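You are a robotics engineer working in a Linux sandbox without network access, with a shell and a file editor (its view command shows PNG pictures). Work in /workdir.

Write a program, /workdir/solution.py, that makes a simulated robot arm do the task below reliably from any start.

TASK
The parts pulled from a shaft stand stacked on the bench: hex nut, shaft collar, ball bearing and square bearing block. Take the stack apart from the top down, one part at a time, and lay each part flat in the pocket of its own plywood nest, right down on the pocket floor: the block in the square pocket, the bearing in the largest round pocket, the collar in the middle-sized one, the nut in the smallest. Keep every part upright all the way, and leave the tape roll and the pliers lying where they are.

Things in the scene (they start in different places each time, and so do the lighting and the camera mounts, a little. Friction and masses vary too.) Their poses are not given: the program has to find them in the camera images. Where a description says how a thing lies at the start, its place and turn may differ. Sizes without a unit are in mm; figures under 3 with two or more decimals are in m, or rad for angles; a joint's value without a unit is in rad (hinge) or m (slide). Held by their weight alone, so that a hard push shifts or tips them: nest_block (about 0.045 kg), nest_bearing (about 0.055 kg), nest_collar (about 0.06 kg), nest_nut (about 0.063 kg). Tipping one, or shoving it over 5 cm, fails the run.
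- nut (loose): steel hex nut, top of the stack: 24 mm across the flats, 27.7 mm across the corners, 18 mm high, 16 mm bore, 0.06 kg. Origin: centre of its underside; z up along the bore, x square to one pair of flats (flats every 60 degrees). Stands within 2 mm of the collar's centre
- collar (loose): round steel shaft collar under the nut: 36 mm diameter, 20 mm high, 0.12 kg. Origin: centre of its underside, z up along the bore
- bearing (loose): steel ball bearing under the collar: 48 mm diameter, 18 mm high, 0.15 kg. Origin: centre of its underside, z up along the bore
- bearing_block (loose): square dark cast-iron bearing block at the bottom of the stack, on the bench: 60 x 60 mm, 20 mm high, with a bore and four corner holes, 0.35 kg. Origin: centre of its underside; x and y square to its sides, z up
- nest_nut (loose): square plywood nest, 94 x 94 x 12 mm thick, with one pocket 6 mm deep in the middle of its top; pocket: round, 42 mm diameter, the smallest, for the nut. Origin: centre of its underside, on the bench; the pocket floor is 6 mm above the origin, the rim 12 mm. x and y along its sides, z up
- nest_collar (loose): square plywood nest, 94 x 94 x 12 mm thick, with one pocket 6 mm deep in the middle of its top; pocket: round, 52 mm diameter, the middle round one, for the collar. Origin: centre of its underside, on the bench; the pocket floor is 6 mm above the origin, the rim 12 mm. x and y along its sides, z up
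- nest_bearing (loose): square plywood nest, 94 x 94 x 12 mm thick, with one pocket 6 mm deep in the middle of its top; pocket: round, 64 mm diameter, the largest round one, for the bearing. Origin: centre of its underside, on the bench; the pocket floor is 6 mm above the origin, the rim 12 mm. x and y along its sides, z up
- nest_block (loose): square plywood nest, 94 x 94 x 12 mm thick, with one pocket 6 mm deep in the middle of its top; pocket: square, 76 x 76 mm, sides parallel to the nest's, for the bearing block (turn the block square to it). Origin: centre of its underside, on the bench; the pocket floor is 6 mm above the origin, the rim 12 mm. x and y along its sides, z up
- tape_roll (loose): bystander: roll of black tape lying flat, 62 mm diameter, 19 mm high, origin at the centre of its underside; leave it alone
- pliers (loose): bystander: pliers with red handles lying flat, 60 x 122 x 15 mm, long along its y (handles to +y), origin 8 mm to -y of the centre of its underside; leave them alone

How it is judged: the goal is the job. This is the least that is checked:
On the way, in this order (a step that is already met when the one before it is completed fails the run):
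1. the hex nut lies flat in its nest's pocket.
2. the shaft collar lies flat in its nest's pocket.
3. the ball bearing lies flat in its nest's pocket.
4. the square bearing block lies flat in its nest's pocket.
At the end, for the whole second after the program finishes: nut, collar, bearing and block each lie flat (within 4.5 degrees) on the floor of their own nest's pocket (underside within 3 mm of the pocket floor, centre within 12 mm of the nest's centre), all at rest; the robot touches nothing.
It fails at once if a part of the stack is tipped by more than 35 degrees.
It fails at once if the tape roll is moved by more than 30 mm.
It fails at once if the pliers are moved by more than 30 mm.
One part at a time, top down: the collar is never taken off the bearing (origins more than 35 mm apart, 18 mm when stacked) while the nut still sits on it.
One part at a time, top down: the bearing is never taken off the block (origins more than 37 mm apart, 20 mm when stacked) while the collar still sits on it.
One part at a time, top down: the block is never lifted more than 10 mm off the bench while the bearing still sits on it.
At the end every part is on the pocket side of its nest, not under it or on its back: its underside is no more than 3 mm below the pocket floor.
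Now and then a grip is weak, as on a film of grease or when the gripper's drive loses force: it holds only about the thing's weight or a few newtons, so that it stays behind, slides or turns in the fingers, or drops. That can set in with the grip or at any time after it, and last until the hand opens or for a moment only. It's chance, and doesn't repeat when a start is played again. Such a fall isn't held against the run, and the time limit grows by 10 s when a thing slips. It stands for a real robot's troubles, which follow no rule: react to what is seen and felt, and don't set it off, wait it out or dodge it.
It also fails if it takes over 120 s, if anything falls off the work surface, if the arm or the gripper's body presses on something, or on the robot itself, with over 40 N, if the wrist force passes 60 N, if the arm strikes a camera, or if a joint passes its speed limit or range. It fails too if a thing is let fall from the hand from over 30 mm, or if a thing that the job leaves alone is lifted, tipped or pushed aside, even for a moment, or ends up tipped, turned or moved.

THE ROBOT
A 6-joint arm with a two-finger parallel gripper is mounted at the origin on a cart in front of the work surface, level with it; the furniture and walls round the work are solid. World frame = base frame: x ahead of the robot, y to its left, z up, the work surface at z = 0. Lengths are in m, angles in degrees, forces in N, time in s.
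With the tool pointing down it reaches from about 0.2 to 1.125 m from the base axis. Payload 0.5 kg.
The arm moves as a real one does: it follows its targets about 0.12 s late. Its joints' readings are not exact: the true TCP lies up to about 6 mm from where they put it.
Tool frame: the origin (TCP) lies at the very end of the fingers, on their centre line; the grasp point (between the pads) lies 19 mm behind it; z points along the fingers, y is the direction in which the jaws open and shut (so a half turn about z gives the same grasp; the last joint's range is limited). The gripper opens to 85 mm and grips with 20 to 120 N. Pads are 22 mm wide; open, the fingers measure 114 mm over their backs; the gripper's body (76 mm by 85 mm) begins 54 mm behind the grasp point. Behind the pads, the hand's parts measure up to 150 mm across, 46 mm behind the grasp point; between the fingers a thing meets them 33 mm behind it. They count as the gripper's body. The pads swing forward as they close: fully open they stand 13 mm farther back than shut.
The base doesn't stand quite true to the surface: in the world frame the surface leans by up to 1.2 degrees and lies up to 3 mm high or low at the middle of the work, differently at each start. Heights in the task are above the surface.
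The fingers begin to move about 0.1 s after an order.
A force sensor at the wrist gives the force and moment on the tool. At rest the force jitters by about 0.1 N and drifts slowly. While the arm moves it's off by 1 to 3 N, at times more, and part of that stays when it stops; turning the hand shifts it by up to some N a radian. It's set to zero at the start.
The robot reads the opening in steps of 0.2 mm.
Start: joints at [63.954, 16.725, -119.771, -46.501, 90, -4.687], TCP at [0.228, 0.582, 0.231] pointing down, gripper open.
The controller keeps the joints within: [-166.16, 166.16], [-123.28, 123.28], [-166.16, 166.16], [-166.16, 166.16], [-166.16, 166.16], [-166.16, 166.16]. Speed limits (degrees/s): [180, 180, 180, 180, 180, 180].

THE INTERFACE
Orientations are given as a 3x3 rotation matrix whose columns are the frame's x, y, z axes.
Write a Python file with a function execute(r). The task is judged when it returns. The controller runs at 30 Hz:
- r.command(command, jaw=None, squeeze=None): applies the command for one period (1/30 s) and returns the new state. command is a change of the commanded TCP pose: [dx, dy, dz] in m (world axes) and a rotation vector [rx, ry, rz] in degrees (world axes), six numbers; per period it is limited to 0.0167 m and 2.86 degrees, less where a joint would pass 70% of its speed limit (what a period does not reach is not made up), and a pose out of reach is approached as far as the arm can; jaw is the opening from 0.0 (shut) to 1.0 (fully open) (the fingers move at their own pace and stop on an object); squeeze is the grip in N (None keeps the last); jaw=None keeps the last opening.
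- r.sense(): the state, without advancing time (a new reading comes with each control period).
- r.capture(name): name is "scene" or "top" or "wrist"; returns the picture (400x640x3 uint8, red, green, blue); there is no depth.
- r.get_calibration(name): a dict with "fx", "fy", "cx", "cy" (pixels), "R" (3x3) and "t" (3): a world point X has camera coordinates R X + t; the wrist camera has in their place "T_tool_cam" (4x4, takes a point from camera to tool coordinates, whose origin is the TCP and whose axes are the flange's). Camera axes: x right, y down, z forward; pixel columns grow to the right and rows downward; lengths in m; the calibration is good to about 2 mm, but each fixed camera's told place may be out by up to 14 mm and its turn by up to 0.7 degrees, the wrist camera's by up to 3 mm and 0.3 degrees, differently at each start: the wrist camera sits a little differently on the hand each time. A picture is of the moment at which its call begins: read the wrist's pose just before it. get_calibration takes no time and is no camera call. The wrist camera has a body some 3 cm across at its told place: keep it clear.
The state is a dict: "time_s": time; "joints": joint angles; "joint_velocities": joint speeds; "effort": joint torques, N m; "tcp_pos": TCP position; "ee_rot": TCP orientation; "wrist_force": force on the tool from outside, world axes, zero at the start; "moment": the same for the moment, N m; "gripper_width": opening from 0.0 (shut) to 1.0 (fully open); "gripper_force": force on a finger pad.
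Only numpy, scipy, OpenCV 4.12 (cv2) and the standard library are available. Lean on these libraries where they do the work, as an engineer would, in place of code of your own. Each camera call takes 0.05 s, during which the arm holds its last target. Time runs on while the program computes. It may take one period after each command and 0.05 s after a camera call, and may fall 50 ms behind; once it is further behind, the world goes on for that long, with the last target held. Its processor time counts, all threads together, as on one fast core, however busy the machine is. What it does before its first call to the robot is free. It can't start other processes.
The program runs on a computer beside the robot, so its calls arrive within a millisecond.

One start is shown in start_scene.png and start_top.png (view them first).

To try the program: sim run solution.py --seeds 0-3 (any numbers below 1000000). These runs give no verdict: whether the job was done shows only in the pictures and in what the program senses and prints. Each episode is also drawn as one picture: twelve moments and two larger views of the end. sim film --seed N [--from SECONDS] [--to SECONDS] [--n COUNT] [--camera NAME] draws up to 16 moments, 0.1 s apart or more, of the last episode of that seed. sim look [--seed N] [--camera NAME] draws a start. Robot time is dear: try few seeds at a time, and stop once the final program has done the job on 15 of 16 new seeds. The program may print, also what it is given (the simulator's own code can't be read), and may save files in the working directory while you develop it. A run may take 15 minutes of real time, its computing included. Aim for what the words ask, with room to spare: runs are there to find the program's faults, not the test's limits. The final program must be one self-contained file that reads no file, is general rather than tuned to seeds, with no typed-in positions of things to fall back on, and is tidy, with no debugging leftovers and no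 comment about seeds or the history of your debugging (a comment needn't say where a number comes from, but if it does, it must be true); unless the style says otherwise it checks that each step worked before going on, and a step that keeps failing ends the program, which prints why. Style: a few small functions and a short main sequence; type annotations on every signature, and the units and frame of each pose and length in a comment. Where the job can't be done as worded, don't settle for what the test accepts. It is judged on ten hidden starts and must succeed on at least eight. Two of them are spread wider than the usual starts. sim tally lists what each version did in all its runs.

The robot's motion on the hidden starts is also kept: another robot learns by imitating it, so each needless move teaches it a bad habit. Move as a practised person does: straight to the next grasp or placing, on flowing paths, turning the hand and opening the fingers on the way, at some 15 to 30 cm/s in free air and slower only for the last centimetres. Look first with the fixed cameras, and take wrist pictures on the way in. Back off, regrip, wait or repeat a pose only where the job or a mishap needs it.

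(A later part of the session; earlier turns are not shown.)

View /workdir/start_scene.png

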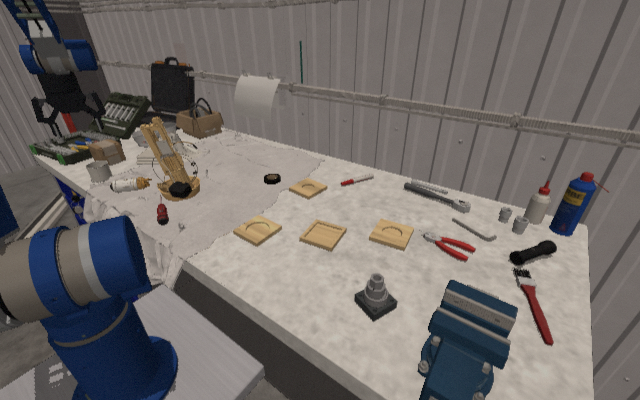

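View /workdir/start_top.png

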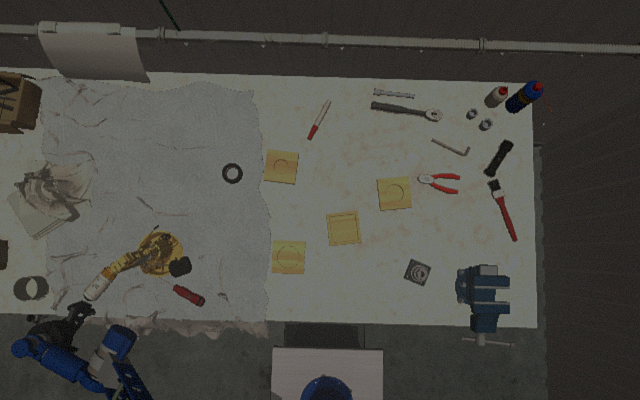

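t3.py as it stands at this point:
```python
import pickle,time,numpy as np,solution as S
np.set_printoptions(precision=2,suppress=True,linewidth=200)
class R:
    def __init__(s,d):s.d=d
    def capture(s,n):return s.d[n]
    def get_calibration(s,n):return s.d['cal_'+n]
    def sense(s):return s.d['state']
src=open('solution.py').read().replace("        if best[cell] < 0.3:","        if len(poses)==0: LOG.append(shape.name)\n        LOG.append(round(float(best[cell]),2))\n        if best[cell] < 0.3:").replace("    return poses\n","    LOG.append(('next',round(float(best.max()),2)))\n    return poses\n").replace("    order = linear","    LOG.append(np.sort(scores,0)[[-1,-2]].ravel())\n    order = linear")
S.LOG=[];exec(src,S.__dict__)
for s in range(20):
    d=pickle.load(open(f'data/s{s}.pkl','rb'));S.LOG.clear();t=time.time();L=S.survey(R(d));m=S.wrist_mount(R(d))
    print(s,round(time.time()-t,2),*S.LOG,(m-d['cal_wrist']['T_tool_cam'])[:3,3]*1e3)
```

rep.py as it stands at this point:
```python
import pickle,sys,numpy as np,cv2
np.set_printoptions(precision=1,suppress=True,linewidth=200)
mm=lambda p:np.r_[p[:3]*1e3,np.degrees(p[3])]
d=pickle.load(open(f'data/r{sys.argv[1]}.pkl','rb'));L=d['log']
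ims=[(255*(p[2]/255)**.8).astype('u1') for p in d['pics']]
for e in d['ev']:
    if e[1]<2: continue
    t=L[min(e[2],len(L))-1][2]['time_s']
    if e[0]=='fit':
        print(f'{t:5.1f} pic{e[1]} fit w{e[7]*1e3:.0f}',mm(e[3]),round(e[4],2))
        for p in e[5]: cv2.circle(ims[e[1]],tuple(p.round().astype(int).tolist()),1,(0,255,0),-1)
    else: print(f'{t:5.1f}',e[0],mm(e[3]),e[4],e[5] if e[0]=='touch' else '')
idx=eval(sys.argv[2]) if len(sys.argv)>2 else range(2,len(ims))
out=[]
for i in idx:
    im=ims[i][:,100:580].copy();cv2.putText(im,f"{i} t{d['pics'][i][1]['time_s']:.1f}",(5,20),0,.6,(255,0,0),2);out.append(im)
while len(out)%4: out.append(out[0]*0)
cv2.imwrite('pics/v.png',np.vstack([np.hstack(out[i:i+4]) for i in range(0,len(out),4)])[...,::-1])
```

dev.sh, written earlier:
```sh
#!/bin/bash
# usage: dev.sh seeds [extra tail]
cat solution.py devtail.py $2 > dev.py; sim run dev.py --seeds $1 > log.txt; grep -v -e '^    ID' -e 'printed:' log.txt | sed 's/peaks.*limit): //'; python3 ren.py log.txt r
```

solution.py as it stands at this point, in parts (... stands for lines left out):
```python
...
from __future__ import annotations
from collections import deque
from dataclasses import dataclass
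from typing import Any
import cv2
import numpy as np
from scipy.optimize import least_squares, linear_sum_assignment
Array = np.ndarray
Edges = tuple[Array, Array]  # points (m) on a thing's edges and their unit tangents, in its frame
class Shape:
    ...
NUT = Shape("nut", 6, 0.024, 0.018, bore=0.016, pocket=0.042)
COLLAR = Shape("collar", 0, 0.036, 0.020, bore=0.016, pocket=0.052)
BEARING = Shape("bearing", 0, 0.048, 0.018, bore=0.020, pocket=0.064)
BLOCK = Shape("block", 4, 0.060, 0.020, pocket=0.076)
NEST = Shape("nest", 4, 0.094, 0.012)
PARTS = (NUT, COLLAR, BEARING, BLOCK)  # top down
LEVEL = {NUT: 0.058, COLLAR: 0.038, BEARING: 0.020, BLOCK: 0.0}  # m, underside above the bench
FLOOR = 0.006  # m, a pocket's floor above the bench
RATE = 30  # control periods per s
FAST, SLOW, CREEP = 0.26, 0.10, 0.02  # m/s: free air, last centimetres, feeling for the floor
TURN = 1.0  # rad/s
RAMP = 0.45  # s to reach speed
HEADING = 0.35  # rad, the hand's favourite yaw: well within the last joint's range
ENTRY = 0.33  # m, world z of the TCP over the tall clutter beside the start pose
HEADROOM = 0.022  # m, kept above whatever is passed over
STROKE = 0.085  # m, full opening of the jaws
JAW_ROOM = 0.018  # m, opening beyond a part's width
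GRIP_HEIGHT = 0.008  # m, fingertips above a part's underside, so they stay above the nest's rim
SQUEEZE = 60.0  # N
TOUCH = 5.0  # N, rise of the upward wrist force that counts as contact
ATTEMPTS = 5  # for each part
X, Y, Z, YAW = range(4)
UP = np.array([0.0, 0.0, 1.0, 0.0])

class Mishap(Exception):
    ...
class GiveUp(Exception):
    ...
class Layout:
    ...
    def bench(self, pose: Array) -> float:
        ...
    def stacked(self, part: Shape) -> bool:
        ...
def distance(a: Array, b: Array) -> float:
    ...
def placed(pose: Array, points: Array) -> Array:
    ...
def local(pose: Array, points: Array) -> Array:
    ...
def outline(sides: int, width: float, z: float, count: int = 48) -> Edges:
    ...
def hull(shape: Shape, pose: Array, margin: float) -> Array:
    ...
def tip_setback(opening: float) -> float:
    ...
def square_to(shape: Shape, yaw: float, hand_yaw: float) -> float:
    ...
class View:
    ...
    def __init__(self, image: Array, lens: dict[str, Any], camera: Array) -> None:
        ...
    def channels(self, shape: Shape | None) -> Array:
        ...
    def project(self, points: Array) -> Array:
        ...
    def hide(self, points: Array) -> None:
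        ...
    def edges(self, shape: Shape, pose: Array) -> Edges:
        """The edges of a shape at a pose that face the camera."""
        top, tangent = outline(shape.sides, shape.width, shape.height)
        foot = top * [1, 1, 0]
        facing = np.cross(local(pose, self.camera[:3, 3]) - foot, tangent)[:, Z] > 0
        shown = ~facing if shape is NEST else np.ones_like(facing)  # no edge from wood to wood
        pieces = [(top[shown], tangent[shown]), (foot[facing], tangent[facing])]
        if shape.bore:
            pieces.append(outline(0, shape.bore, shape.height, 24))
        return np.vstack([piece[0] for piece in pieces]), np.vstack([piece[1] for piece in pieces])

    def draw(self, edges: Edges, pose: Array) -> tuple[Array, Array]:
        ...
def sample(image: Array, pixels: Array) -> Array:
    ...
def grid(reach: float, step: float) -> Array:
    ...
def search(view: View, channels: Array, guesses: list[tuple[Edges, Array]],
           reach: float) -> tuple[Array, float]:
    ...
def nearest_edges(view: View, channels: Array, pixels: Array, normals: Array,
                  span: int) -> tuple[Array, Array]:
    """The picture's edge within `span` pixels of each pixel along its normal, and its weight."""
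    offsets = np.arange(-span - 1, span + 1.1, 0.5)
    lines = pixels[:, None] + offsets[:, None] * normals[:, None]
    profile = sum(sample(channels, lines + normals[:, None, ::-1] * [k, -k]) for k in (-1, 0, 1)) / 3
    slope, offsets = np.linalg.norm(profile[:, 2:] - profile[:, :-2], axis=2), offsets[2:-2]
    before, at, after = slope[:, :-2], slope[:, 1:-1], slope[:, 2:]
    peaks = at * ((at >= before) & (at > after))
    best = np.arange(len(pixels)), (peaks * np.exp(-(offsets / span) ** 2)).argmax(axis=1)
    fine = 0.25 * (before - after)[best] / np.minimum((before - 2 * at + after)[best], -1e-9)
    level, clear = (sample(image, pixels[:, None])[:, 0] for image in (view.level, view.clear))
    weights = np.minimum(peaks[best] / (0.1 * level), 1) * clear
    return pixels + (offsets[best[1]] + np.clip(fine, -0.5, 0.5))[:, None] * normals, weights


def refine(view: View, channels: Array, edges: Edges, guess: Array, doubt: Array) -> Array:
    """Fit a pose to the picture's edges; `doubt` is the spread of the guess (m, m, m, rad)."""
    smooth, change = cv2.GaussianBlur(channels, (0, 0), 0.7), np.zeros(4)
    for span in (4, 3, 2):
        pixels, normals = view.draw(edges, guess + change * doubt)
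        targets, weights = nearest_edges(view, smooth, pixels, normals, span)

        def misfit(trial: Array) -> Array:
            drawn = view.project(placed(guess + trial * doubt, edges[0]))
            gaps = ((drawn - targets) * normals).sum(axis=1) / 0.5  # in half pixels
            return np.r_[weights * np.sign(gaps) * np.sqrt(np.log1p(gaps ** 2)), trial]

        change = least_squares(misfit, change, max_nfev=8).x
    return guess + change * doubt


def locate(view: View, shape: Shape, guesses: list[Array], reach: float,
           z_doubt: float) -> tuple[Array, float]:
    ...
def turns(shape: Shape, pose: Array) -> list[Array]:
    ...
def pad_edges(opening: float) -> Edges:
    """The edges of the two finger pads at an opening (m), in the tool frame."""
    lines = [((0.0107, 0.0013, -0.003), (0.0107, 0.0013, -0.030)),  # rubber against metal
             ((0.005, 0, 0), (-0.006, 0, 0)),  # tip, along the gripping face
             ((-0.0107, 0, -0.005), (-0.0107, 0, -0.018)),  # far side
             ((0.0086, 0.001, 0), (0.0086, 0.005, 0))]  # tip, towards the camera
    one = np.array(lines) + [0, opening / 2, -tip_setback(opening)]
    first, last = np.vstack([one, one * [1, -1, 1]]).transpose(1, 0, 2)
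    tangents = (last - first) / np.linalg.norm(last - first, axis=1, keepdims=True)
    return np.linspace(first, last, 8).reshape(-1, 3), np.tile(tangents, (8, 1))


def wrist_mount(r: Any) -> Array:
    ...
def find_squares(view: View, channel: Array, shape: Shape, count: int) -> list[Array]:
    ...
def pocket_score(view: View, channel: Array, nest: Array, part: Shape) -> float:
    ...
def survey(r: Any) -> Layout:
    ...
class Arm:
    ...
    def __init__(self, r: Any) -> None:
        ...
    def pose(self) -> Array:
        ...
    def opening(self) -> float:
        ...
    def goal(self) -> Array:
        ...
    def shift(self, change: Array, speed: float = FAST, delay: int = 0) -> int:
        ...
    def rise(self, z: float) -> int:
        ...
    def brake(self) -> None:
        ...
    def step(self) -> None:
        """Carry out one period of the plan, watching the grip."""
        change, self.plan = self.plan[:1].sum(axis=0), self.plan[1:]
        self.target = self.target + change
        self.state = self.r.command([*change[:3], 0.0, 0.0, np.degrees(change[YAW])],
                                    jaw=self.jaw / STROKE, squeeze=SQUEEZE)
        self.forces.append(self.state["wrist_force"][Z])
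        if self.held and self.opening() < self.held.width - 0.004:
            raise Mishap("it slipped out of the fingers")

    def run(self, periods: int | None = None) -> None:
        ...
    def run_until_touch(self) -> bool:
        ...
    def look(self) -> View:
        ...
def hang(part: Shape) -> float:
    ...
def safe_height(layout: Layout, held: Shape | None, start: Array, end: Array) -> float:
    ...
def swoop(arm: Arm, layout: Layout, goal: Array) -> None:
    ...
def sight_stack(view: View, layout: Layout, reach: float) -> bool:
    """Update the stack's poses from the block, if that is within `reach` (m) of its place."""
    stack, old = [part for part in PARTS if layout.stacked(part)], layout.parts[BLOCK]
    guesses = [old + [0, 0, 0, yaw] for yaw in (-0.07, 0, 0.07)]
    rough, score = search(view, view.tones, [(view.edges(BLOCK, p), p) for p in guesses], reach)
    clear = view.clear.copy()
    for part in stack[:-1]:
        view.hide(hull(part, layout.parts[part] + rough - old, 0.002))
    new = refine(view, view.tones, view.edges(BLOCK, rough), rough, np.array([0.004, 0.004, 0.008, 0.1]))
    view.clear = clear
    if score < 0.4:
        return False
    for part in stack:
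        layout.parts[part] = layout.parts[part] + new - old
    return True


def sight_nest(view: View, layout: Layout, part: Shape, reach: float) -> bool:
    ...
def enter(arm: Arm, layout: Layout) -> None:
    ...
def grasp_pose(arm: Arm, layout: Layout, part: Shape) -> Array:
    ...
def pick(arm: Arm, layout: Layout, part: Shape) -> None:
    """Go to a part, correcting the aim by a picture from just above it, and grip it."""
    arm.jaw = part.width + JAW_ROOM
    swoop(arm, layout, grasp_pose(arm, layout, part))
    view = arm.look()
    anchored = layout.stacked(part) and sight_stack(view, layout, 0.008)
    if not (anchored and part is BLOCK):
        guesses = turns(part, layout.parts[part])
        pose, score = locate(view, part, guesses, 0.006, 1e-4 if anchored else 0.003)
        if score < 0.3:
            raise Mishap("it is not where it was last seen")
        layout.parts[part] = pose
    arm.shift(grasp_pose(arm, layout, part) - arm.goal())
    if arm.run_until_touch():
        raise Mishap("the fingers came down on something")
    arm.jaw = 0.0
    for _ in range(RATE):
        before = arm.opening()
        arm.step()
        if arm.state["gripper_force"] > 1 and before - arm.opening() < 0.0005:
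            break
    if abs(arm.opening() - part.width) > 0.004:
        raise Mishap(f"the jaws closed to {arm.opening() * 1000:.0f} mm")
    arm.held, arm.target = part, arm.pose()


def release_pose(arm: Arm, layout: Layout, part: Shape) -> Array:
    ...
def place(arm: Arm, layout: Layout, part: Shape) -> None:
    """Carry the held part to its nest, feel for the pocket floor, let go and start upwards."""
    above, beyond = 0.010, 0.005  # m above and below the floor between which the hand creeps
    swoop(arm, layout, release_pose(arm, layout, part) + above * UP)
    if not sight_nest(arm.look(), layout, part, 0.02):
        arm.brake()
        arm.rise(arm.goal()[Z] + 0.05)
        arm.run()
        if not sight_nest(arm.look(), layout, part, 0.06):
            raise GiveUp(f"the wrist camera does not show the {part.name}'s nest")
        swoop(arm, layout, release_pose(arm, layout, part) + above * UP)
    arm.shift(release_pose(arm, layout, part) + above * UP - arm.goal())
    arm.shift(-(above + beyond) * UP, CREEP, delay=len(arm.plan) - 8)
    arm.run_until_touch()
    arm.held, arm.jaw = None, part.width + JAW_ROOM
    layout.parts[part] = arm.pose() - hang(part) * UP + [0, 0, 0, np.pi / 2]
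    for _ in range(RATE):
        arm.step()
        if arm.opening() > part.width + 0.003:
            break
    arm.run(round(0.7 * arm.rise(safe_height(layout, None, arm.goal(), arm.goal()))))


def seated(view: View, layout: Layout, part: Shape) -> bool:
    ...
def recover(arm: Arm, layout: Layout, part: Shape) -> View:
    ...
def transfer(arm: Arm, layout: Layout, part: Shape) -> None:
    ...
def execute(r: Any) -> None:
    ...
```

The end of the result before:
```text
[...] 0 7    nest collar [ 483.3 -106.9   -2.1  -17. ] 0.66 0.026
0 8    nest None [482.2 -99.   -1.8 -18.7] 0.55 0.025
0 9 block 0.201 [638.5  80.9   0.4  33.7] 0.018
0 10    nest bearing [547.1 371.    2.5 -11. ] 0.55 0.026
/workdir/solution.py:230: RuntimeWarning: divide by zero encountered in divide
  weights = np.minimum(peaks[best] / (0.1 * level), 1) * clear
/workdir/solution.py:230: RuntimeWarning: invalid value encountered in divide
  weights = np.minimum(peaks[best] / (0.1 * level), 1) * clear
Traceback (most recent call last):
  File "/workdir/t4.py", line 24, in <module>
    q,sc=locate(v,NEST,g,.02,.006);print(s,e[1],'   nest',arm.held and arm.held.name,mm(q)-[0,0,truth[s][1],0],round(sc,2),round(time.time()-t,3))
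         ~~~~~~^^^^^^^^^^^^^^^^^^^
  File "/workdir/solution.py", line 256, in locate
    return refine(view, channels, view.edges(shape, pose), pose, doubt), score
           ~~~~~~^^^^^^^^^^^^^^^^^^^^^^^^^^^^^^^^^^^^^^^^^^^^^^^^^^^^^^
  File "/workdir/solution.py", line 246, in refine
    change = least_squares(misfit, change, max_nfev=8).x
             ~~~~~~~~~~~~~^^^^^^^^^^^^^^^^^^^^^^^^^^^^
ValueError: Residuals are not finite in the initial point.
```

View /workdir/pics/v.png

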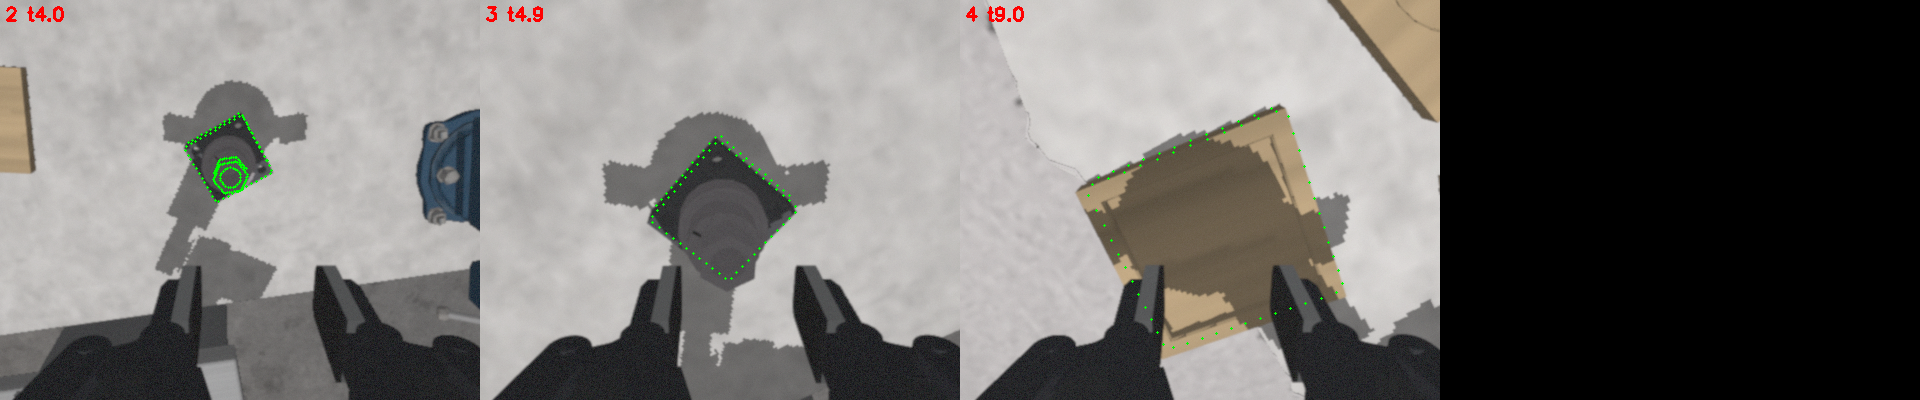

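```bash
cd /workdir; cat > ed.py <<'E'
s=open('solution.py').read()
def rep(a,b):
    global s
    assert s.count(a)==1,(s.count(a),a); s=s.replace(a,b)
def between(a,b,new):
    global s
    i=s.index(a);j=s.index(b,i);s=s[:i]+new+s[j:]
def save(): open('solution.py','w').write(s)
E
python3 - <<'E'
from ed import *
rep('''    level, clear = (sample(image, pixels[:, None])[:, 0] for image in (view.level, view.clear))
    weights = np.minimum(peaks[best] / (0.1 * level), 1) * clear
''','''    level, clear = (sample(image, pixels[:, None])[:, 0] for image in (view.level, view.clear))
    weights = np.minimum(peaks[best] / (0.1 * level + 1e-6), 1) * clear
''')
rep('''    one = np.array(lines) + [0, opening / 2, -tip_setback(opening)]
''','''    tip = -tip_setback(opening) - 0.0012  # the tip as seen lies a little behind the tip as felt
    one = np.array(lines) + [0, opening / 2, tip]
''')
rep('GRIP_HEIGHT = 0.008','GRIP_HEIGHT = 0.010')
rep('above, beyond = 0.010, 0.005','above, beyond = 0.008, 0.003')
rep('self.held.width - 0.004','self.held.width - 0.005')
rep('if abs(arm.opening() - part.width) > 0.004:','if abs(arm.opening() - part.width) > 0.005:')
rep('arm.run(round(0.7 * arm.rise(','arm.run(round(0.8 * arm.rise(')
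save()
E
python3 t4.py | tail -32
```

View /workdir/pics/v.png

```text
3 4    nest None [533.  169.3  -0.   -7.2] 0.59 0.03
mount [ 0.1 -0.2 -2.5]
4 2 block 0.388 [565.1 227.7   0.4  -1.9] 0.018
4 3 block 0.249 [564.6 227.   -0.9  -1.6] 0.018
4 4    nest None [601.9 -36.   -1.2   4. ] 0.9 0.027
mount [ 2.2 -1.   0.7]
0 2 block 0.38 [638.7  81.2   1.8  33.5] 0.019
0 3 block 0.237 [638.5  80.9   1.5  33.7] 0.02
0 4    nest nut [ 477.1 -297.3   -2.5    8. ] 0.72 0.026
0 5    nest None [ 476.2 -297.5   -2.7    8.1] 0.52 0.027
0 6 block 0.221 [638.5  80.9   1.6  33.7] 0.018
0 7    nest collar [ 483.3 -106.9   -0.9  -17. ] 0.66 0.027
0 8    nest None [482.2 -99.   -0.6 -18.7] 0.55 0.027
0 9 block 0.201 [638.5  80.8   1.5  33.7] 0.02
0 10    nest bearing [547.1 371.    3.7 -11. ] 0.52 0.025
0 11    nest None [543.4 369.6  12.3 -11.3] 0.48 0.027
mount [1.7 1.8 0.4]
1 2 block 0.384 [506.8  96.2  10.3  12.2] 0.019
1 3 block 0.251 [504.8  92.2  -0.7  12.3] 0.018
1 5 block 0.235 [504.7  92.3  -0.8  12.3] 0.018
1 6    nest nut [ 532.1 -316.2   -1.3   -2.9] 0.69 0.025
1 7    nest None [ 532.3 -315.9   -0.8   -2.9] 0.6 0.025
1 8 block 0.225 [504.7  92.3  -0.8  12.3] 0.018
1 9    nest collar [687.8 -29.4  -4.7   1.5] 0.63 0.026
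1 10    nest None [687.7 -29.1  -4.4   1.5] 0.57 0.027
1 11 block 0.203 [504.7  92.3  -0.9  12.2] 0.018
1 12    nest bearing [539.  307.2  -1.8  -1.7] 0.56 0.025
1 13    nest None [539.  306.2  -5.   -1.5] 0.54 0.026
1 14 block 0.193 [504.6  92.7  -0.7  12.4] 0.017
1 15    nest block [656.3 196.4  -5.3  -8.1] 0.42 0.025
1 16    nest None [655.7 196.5  -4.8  -8. ] 0.52 0.028
1 16 block 0.16 [663.6 195.4   1.4  81.6] 0.018
```

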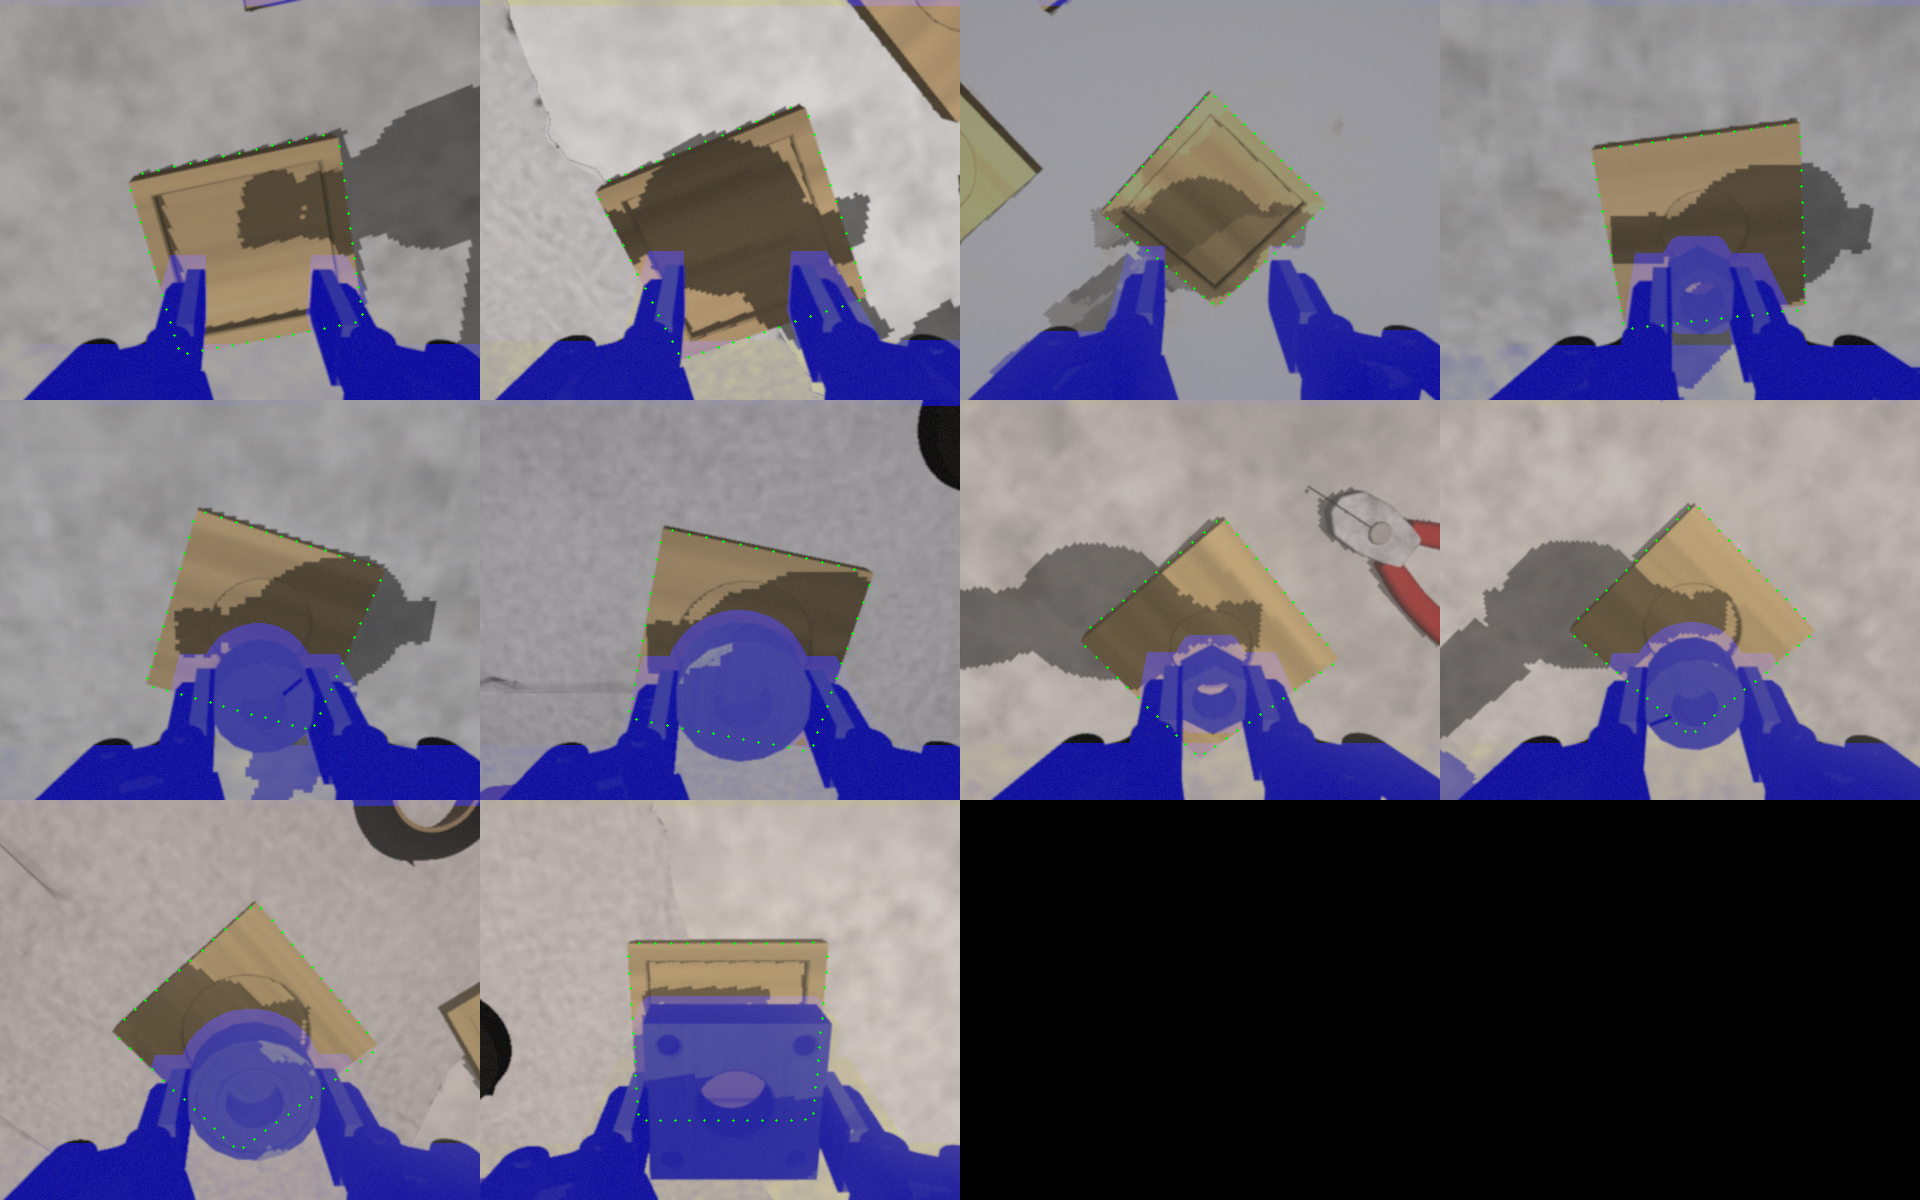

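```bash
cd /workdir; python3 - <<'E'
from ed import *
rep('''        shown = ~facing if shape is NEST else np.ones_like(facing)  # no edge from wood to wood
        pieces = [(top[shown], tangent[shown]), (foot[facing], tangent[facing])]
''','''        pieces = [(top, tangent), (foot[facing], tangent[facing])]
''')
rep('top, tangent = outline(shape.sides, shape.width, shape.height)','top, tangent = outline(shape.sides, shape.width, shape.height, 72)')
rep('''    best = np.arange(len(pixels)), (peaks * np.exp(-(offsets / span) ** 2)).argmax(axis=1)''','''    best = np.arange(len(pixels)), (peaks * np.exp(-2 * (offsets / span) ** 2)).argmax(axis=1)''')
rep('for span in (4, 3, 2):','for span in (3, 2, 2):')
rep('''guesses = [old + [0, 0, 0, yaw] for yaw in (-0.07, 0, 0.07)]''','''guesses = [old + [0, 0, z, yaw] for z in (-0.008, 0, 0.008) for yaw in (-0.06, 0, 0.06)]''')
rep('''    rough, score = search(view, view.tones, [(view.edges(BLOCK, p), p) for p in guesses], reach)
''','''    rough, score = search(view, view.tones, [(view.edges(BLOCK, p), p) for p in guesses], reach)
''')
save()
E
python3 t4.py | tail -42; python3 t3.py | awk '{print $(NF-2),$(NF-1),$NF}' | tr '\n' ' '; ./dev.sh 0-3; for s in 0 1 2 3; do python3 rep.py $s; done
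```

View /workdir/pics/v.png

```text
mount [ 2.9 -0.6 -0.5]
2 2 block 0.384 [560.6 319.4  -2.4  27.6] 0.023
2 3 block 0.234 [560.1 320.7  -0.9  27.6] 0.024
2 4    nest None [426.8 -87.8   0.3 -10.7] 0.69 0.028
mount [ 0.2 -0.4  1.4]
3 2 block 0.383 [ 382.9 -189.3    2.1   20.7] 0.023
3 3 block 0.231 [ 382.9 -188.7    0.9   20.5] 0.022
3 4    nest None [532.8 169.3   0.1  -7.1] 0.62 0.029
mount [ 0.  -0.2 -2.5]
4 2 block 0.388 [565.1 227.7   0.2  -1.9] 0.02
4 3 block 0.249 [564.6 227.   -0.9  -1.7] 0.022
4 4    nest None [601.9 -34.8   0.9   4. ] 0.9 0.029
mount [ 2.2 -1.   0.6]
0 2 block 0.38 [638.7  81.2   1.8  33.5] 0.022
0 3 block 0.237 [638.5  80.9   1.5  33.6] 0.023
0 4    nest nut [ 479.3 -297.    -2.6    8.1] 0.77 0.028
0 5    nest None [ 479.2 -297.1   -2.6    8.1] 0.59 0.029
0 6 block 0.221 [638.5  80.9   1.5  33.7] 0.022
0 7    nest collar [ 484.9 -107.3   -0.6  -17. ] 0.69 0.028
0 8    nest None [482.2 -99.   -0.5 -18.7] 0.59 0.028
0 9 block 0.201 [638.5  80.8   1.7  33.7] 0.023
0 10    nest bearing [549.2 370.6   3.7 -11. ] 0.57 0.027
0 11    nest None [546.1 369.   12.3 -11.3] 0.56 0.029
mount [1.7 1.8 0.4]
1 2 block 0.384 [505.1  92.2  -0.4  12.3] 0.022
1 3 block 0.251 [504.8  92.2  -0.8  12.3] 0.022
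1 5 block 0.235 [504.7  92.3  -0.8  12.3] 0.022
1 6    nest nut [ 532.3 -316.2   -1.    -2.9] 0.77 0.032
1 7    nest None [ 532.3 -316.1   -1.8   -2.9] 0.63 0.031
1 8 block 0.225 [504.7  92.3  -0.8  12.3] 0.023
1 9    nest collar [688.  -29.2  -4.5   1.5] 0.72 0.031
1 10    nest None [687.9 -29.1  -4.2   1.5] 0.7 0.03
1 11 block 0.203 [504.7  92.3  -0.8  12.3] 0.023
1 12    nest bearing [539.1 307.1  -1.9  -1.6] 0.67 0.03
1 13    nest None [539.1 308.4  -2.   -1.4] 0.59 0.03
1 14 block 0.193 [504.6  92.7  -0.7  12.3] 0.021
1 15    nest block [658.7 196.2  -5.   -8.1] 0.49 0.028
1 16    nest None [658.6 196.1  -5.   -8.1] 0.54 0.03
1 16 block 0.16 [661.4 196.8  -5.6  81.4] 0.021
2.2 -1.03 0.63] 1.83 0.4 ] 2.85 -0.61 -0.53] -0.35 1.4 ] 0.06 -0.22 -2.51] [-1.45 -0.93 -1.55] 0.7 -1.03 1.89] [0.69 0.63 0.57] [1.5 0.82 0.42] -1.38 0.7 ] 2.4 1.72 -1.66] 2.88 -1.11 -0.81] [-0.68 0.01 1.94] 0.61 -1.71 1.15] 1.58 -0.93 0.66] [0.11 2.53 1.65] [2.11 0.27 1.45] [-1.15 0.28 1.67] 2.25 -0.56 1.88] 1.53 1.34 -0.26] seed 0: ran (29.53 s, 0.32 s of it while the program computed)
  {'wrist_N': 10.83, 'joint_speed': 0.28}
    All four parts lie in their pockets.
seed 1: ran (36.83 s, 1.38 s of it while the program computed)
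  {'wrist_N': 29.79, 'joint_speed': 0.21}
    block: it does not lie within its pocket
       at t 27.05 [658.3 197.2  28.9  -8. ]
    block: it does not lie within its pocket
       at t 31.23 [653.8 201.4  30.5  -8.2]
    All four parts lie in their pockets.
seed 2: ran (33.65 s, 0.37 s of it while the program computed)
  {'wrist_N': 11.85, 'joint_speed': 0.28}
    bearing: it slipped out of the fingers
       at t 18.47 [559.9 317.6  42.  -22.4]
    All four parts lie in their pockets.
seed 3: ran (31.44 s, 0.94 s of it while the program computed)
  {'wrist_N': 17.3, 'joint_speed': 0.41}
    block: it does not lie within its pocket
       at t 28.88 [531.4 168.9  28.6  -7.1]
    All four parts lie in their pockets.
seed 0 drawn, picture: /workdir/pics/film_33_0.png
seed 1 drawn, picture: /workdir/pics/film_33_1.png
seed 2 drawn, picture: /workdir/pics/film_33_2.png
seed 3 drawn, picture: /workdir/pics/film_33_3.png
4 run
  3.5 pic2 fit w60 [638.8  81.2   1.9  33.5] 0.93
  3.5 pic2 fit w24 [641.2  77.8  59.9  35.6] 0.38
  4.4 pic3 fit w60 [638.5  80.9   1.5  33.6] 0.87
  4.4 pic3 fit w24 [641.   77.8  59.5  31.5] 0.58
  5.1 touch [641.2  78.5  70.4   1.5] False None
  7.6 pic4 fit w94 [ 479.3 -297.    -2.6    8. ] 0.75
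  8.7 touch [ 479.2 -297.2   15.1    1.5] True nut
  9.2 pic5 fit w94 [ 479.2 -297.1   -2.5    8.1] 0.62
  9.2 pic5 fit w24 [ 479.4 -297.9    3.5   91.9] 0.83
 11.6 pic6 fit w60 [638.6  80.9   1.7  33.6] 0.88
 11.6 pic6 fit w36 [640.6  78.7  39.7  33.6] 0.49
 12.2 touch [639.8  80.5  48.1   1.6] False None
 14.2 pic7 fit w94 [ 484.9 -107.4   -0.6  -17. ] 0.65
 15.4 touch [ 484.2 -108.2   15.4    1.5] True collar
 15.9 pic8 fit w94 [ 484.8 -107.4   -0.5  -16.9] 0.68
 15.9 pic8 fit w36 [ 485.  -108.5    5.3   91.5] 0.71
 17.6 pic9 fit w60 [638.5  80.9   1.7  33.6] 0.93
 17.6 pic9 fit w48 [639.   80.4  21.6  33.6] 0.68
 18.3 touch [637.7  79.5  28.2   1.5] False None
 20.6 pic10 fit w94 [547.2 371.    3.7 -11. ] 0.57
 21.6 touch [546.8 371.2  18.2   1.5] True bearing
 22.2 pic11 fit w94 [549.2 370.6   4.  -11. ] 0.59
 22.2 pic11 fit w48 [547.7 371.    9.8  91.5] 0.79
 23.9 pic12 fit w60 [638.5  80.6   1.3  33.6] 0.95
 24.7 touch [637.3  80.5   5.6  33.7] False None
 26.4 pic13 fit w94 [660.1 -53.2  -0.6  -2.5] 0.51
 27.5 touch [659.2 -53.3  10.9  -2.5] True block
 28.1 pic14 fit w94 [653.7 -58.7 -16.6  -2.4] 0.78
 28.1 pic14 fit w60 [655.  -57.9 -10.6  87.5] 0.57
  3.1 pic2 fit w60 [505.1  92.2  -0.4  12.3] 0.93
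  3.1 pic2 fit w24 [508.7  93.2  57.6  16.8] 0.76
  4.0 pic3 fit w60 [504.8  92.2  -0.8  12.3] 0.81
  4.0 pic3 fit w24 [508.3  93.3  57.2  16.5] 0.75
  4.7 touch [508.4  94.   68.1  46.6] False None
  7.2 pic4 fit w94 [ 532.3 -316.1   -0.9   -2.9] 0.74
  8.3 touch [ 532.2 -316.3   16.    46.5] True nut
  8.8 pic5 fit w94 [ 532.3 -315.9   -0.8   -2.9] 0.68
  8.8 pic5 fit w24 [ 532.3 -317.     5.2  136.7] 0.88
 11.2 pic6 fit w60 [504.7  92.3  -0.9  12.2] 0.87
 11.2 pic6 fit w36 [507.4  92.   37.   12.2] 0.7
 11.9 touch [506.7  92.1  45.5  46.5] False None
 13.7 pic7 fit w94 [688.  -29.2  -4.4   1.5] 0.72
 15.0 touch [687.9 -29.4  10.3  46.5] True collar
 15.6 pic8 fit w94 [687.9 -29.   -4.    1.4] 0.75
 15.6 pic8 fit w36 [688.5 -29.    1.8 136.5] 0.81
 17.2 pic9 fit w60 [504.8  92.4  -0.6  12.4] 0.91
 17.2 pic9 fit w48 [507.   92.6  19.3  12.4] 0.77
 17.9 touch [504.4  92.1  25.7  46.5] False None
 19.7 pic10 fit w94 [539.1 308.5  -2.1  -1.6] 0.69
 20.9 touch [539.6 309.8  11.1  46.6] True bearing
 21.4 pic11 fit w94 [539.1 308.5  -1.7  -1.6] 0.69
 21.4 pic11 fit w48 [541.  310.8   4.1 136.6] 0.8
 22.8 pic12 fit w60 [504.6  92.7  -0.4  12.3] 0.95
 23.6 touch [504.   92.1   4.1  12.2] False None
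 25.4 pic13 fit w94 [658.7 196.2  -5.   -8.1] 0.51
 26.4 touch [658.6 197.7   7.4  -8. ] True block
 27.1 pic14 fit w94 [654.4 190.8 -21.2  -8. ] 0.8
 27.1 pic14 fit w60 [654.1 200.8 -15.2  82. ] 0.6
 27.1 recover [658.3 197.2  28.9  -8. ] block 
 27.7 pic15 fit w60 [659.4 197.7   2.3  82.2] 0.84
 27.7 pic15 fit w94 [656.  200.2 -24.6  -8.2] 0.85
 27.7 pic15 fit w60 [648.8 201.6 -18.6  82. ] 0.64
 28.6 pic16 fit w60 [659.4 197.7   2.2  82.1] 0.95
 29.3 touch [658.8 198.1   6.5  -7.8] False None
 30.2 pic17 fit w94 [654.7 201.6 -27.3  -8.2] 0.44
 30.6 touch [656.9 201.8   7.2  -8.2] True block
 31.2 pic18 fit w94 [642.4 202.9 -26.   -8.1] 0.76
 31.2 pic18 fit w60 [651.4 197.6 -20.   82. ] 0.52
 31.2 recover [653.8 201.4  30.5  -8.2] block 
 31.9 pic19 fit w60 [659.  202.2   2.6  82. ] 0.82
 31.9 pic19 fit w94 [645.7 201.5 -24.8  -8.4] 0.78
 31.9 pic19 fit w60 [654.1 205.7 -18.8  82. ] 0.61
 32.8 pic20 fit w60 [658.9 202.2   2.6  82. ] 0.95
 33.5 touch [657.8 202.3   6.8  -8. ] False None
 34.3 pic21 fit w94 [656.4 200.5 -22.5  -8.1] 0.47
 34.7 touch [651.4 201.4  12.1  -8.2] True block
 35.3 pic22 fit w94 [656.6 196.5  -4.9  -8. ] 0.72
 35.3 pic22 fit w60 [654.4 201.9   1.3  81.8] 0.95
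  2.6 pic2 fit w60 [560.6 319.4  -1.5  27.6] 0.9
  2.6 pic2 fit w24 [562.2 319.4  56.5  66.8] 0.8
  3.7 pic3 fit w60 [560.1 320.7   0.1  27.6] 0.87
  3.7 pic3 fit w24 [561.6 320.6  58.2  67.6] 0.76
  4.3 touch [562.2 320.5  69.1 -22.5] False None
  6.0 pic4 fit w94 [551.1 161.4  -0.4 -15.4] 0.78
  7.2 touch [550.4 162.2  19.9 -22.4] True nut
  7.7 pic5 fit w94 [551.  161.8  -0.1 -15.3] 0.67
  7.7 pic5 fit w24 [550.7 162.2   5.9  67.8] 0.8
  9.1 pic6 fit w60 [560.1 320.8   0.3  27.6] 0.84
  9.1 pic6 fit w36 [561.1 319.8  38.2  27.6] 0.73
  9.8 touch [560.7 322.1  47.4 -22.3] False None
 12.8 pic7 fit w94 [ 562.9 -182.    -5.3  -12.1] 0.69
 13.8 touch [ 561.8 -183.8    9.2  -22.4] True collar
 14.4 pic8 fit w94 [ 562.8 -181.7   -4.7  -12. ] 0.62
 14.4 pic8 fit w36 [ 563.5 -184.8    1.1   67.6] 0.86
 17.1 pic9 fit w60 [560.1 320.9   0.5  27.6] 0.93
 17.1 pic9 fit w48 [561.8 320.   20.3  27.6] 0.73
 17.8 touch [559.3 319.5  26.3 -22.3] False None
 18.5 recover [559.9 317.6  42.  -22.4] bearing 
 19.1 pic10 fit w48 [559.9 317.1  17.9   0. ] 0.82
 19.7 pic11 fit w60 [559.9 320.9   0.   27.6] 0.9
 19.7 pic11 fit w48 [559.5 317.   17.5   0. ] 0.82
 20.4 touch [558.7 315.8  24.1 -22.5] False None
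 22.7 pic12 fit w94 [648.8 -18.2  -2.9   4.5] 0.65
 24.1 touch [647.9 -18.5   6.9 -22.5] False bearing
 24.8 pic13 fit w94 [648.8 -17.9  -2.2   4.6] 0.65
 24.8 pic13 fit w48 [649.1 -19.2   3.7  67.5] 0.84
 26.9 pic14 fit w60 [560.5 320.    1.   27.6] 0.97
 27.6 touch [558.7 320.6   5.   27.7] False None
 30.4 pic15 fit w94 [426.9 -88.   -3.6 -10.8] 0.54
 31.6 touch [425.6 -88.9   6.7 -10.8] True block
 32.1 pic16 fit w94 [422.5 -92.3 -18.5 -10.7] 0.89
 32.1 pic16 fit w60 [422.5 -86.6 -12.5  79.3] 0.63
  4.0 pic2 fit w60 [ 383.  -189.3   -6.2   20.7] 0.91
  4.0 pic2 fit w24 [ 381.6 -190.    51.8   59.4] 0.46
  5.0 pic3 fit w60 [ 383.  -188.7   -7.8   20.5] 0.81
  5.0 pic3 fit w24 [ 381.7 -189.5   50.2   59.4] 0.59
  5.7 touch [ 381.9 -188.6   61.2  -30.6] False None
  7.5 pic4 fit w94 [453.6  31.5  -6.  -11.7] 0.71
  8.9 touch [453.6  31.6  11.9 -30.7] True nut
  9.4 pic5 fit w94 [453.5  31.4  -5.7 -11.7] 0.64
  9.4 pic5 fit w24 [453.6  31.7   0.3  59.6] 0.82
 11.1 pic6 fit w60 [ 383.  -188.7   -7.9   20.6] 0.74
 11.1 pic6 fit w36 [ 382.5 -188.3   30.    20.6] 0.56
 11.8 touch [ 382.6 -188.7   38.6  -30.6] False None
 13.9 pic7 fit w94 [ 662.8 -156.1   -3.4    0.6] 0.61
 15.0 touch [ 662.9 -155.9   11.6  -30.6] True collar
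 15.6 pic8 fit w94 [ 662.7 -156.1   -3.4    0.6] 0.61
 15.6 pic8 fit w36 [ 662.1 -155.3    2.5   59.4] 0.73
 17.4 pic9 fit w60 [ 382.9 -188.7   -8.2   20.6] 0.69
 17.4 pic9 fit w48 [ 381.  -188.2   11.7   20.6] 0.72
 18.1 touch [ 380.3 -187.6   18.5  -30.6] False None
 20.3 pic10 fit w94 [595.2  32.6  -3.9  15.8] 0.64
 21.4 touch [595.4  32.7   9.2 -30.6] True bearing
 22.0 pic11 fit w94 [595.   32.5  -4.6  15.7] 0.68
 22.0 pic11 fit w48 [595.3  32.6   1.2  59.4] 0.8
 23.8 pic12 fit w60 [ 382.6 -189.4   -8.6   20.4] 0.84
 24.6 touch [ 380.  -187.6   -4.1   20.5] False None
 27.2 pic13 fit w94 [532.7 169.   -3.9  -7.1] 0.45
 28.3 touch [533.5 170.3   7.3  -7. ] True block
 28.9 pic14 fit w94 [528.7 163.8 -20.   -7.2] 0.66
 28.9 pic14 fit w60 [536.  172.  -14.   82.9] 0.49
 28.9 recover [531.4 168.9  28.6  -7.1] block 
 29.6 pic15 fit w60 [534.7 170.1   2.1  83. ] 0.68
 29.6 pic15 fit w94 [532.7 169.1  -4.8  -7.1] 0.78
 29.6 pic15 fit w60 [534.4 170.1   1.4  82.9] 0.83
```

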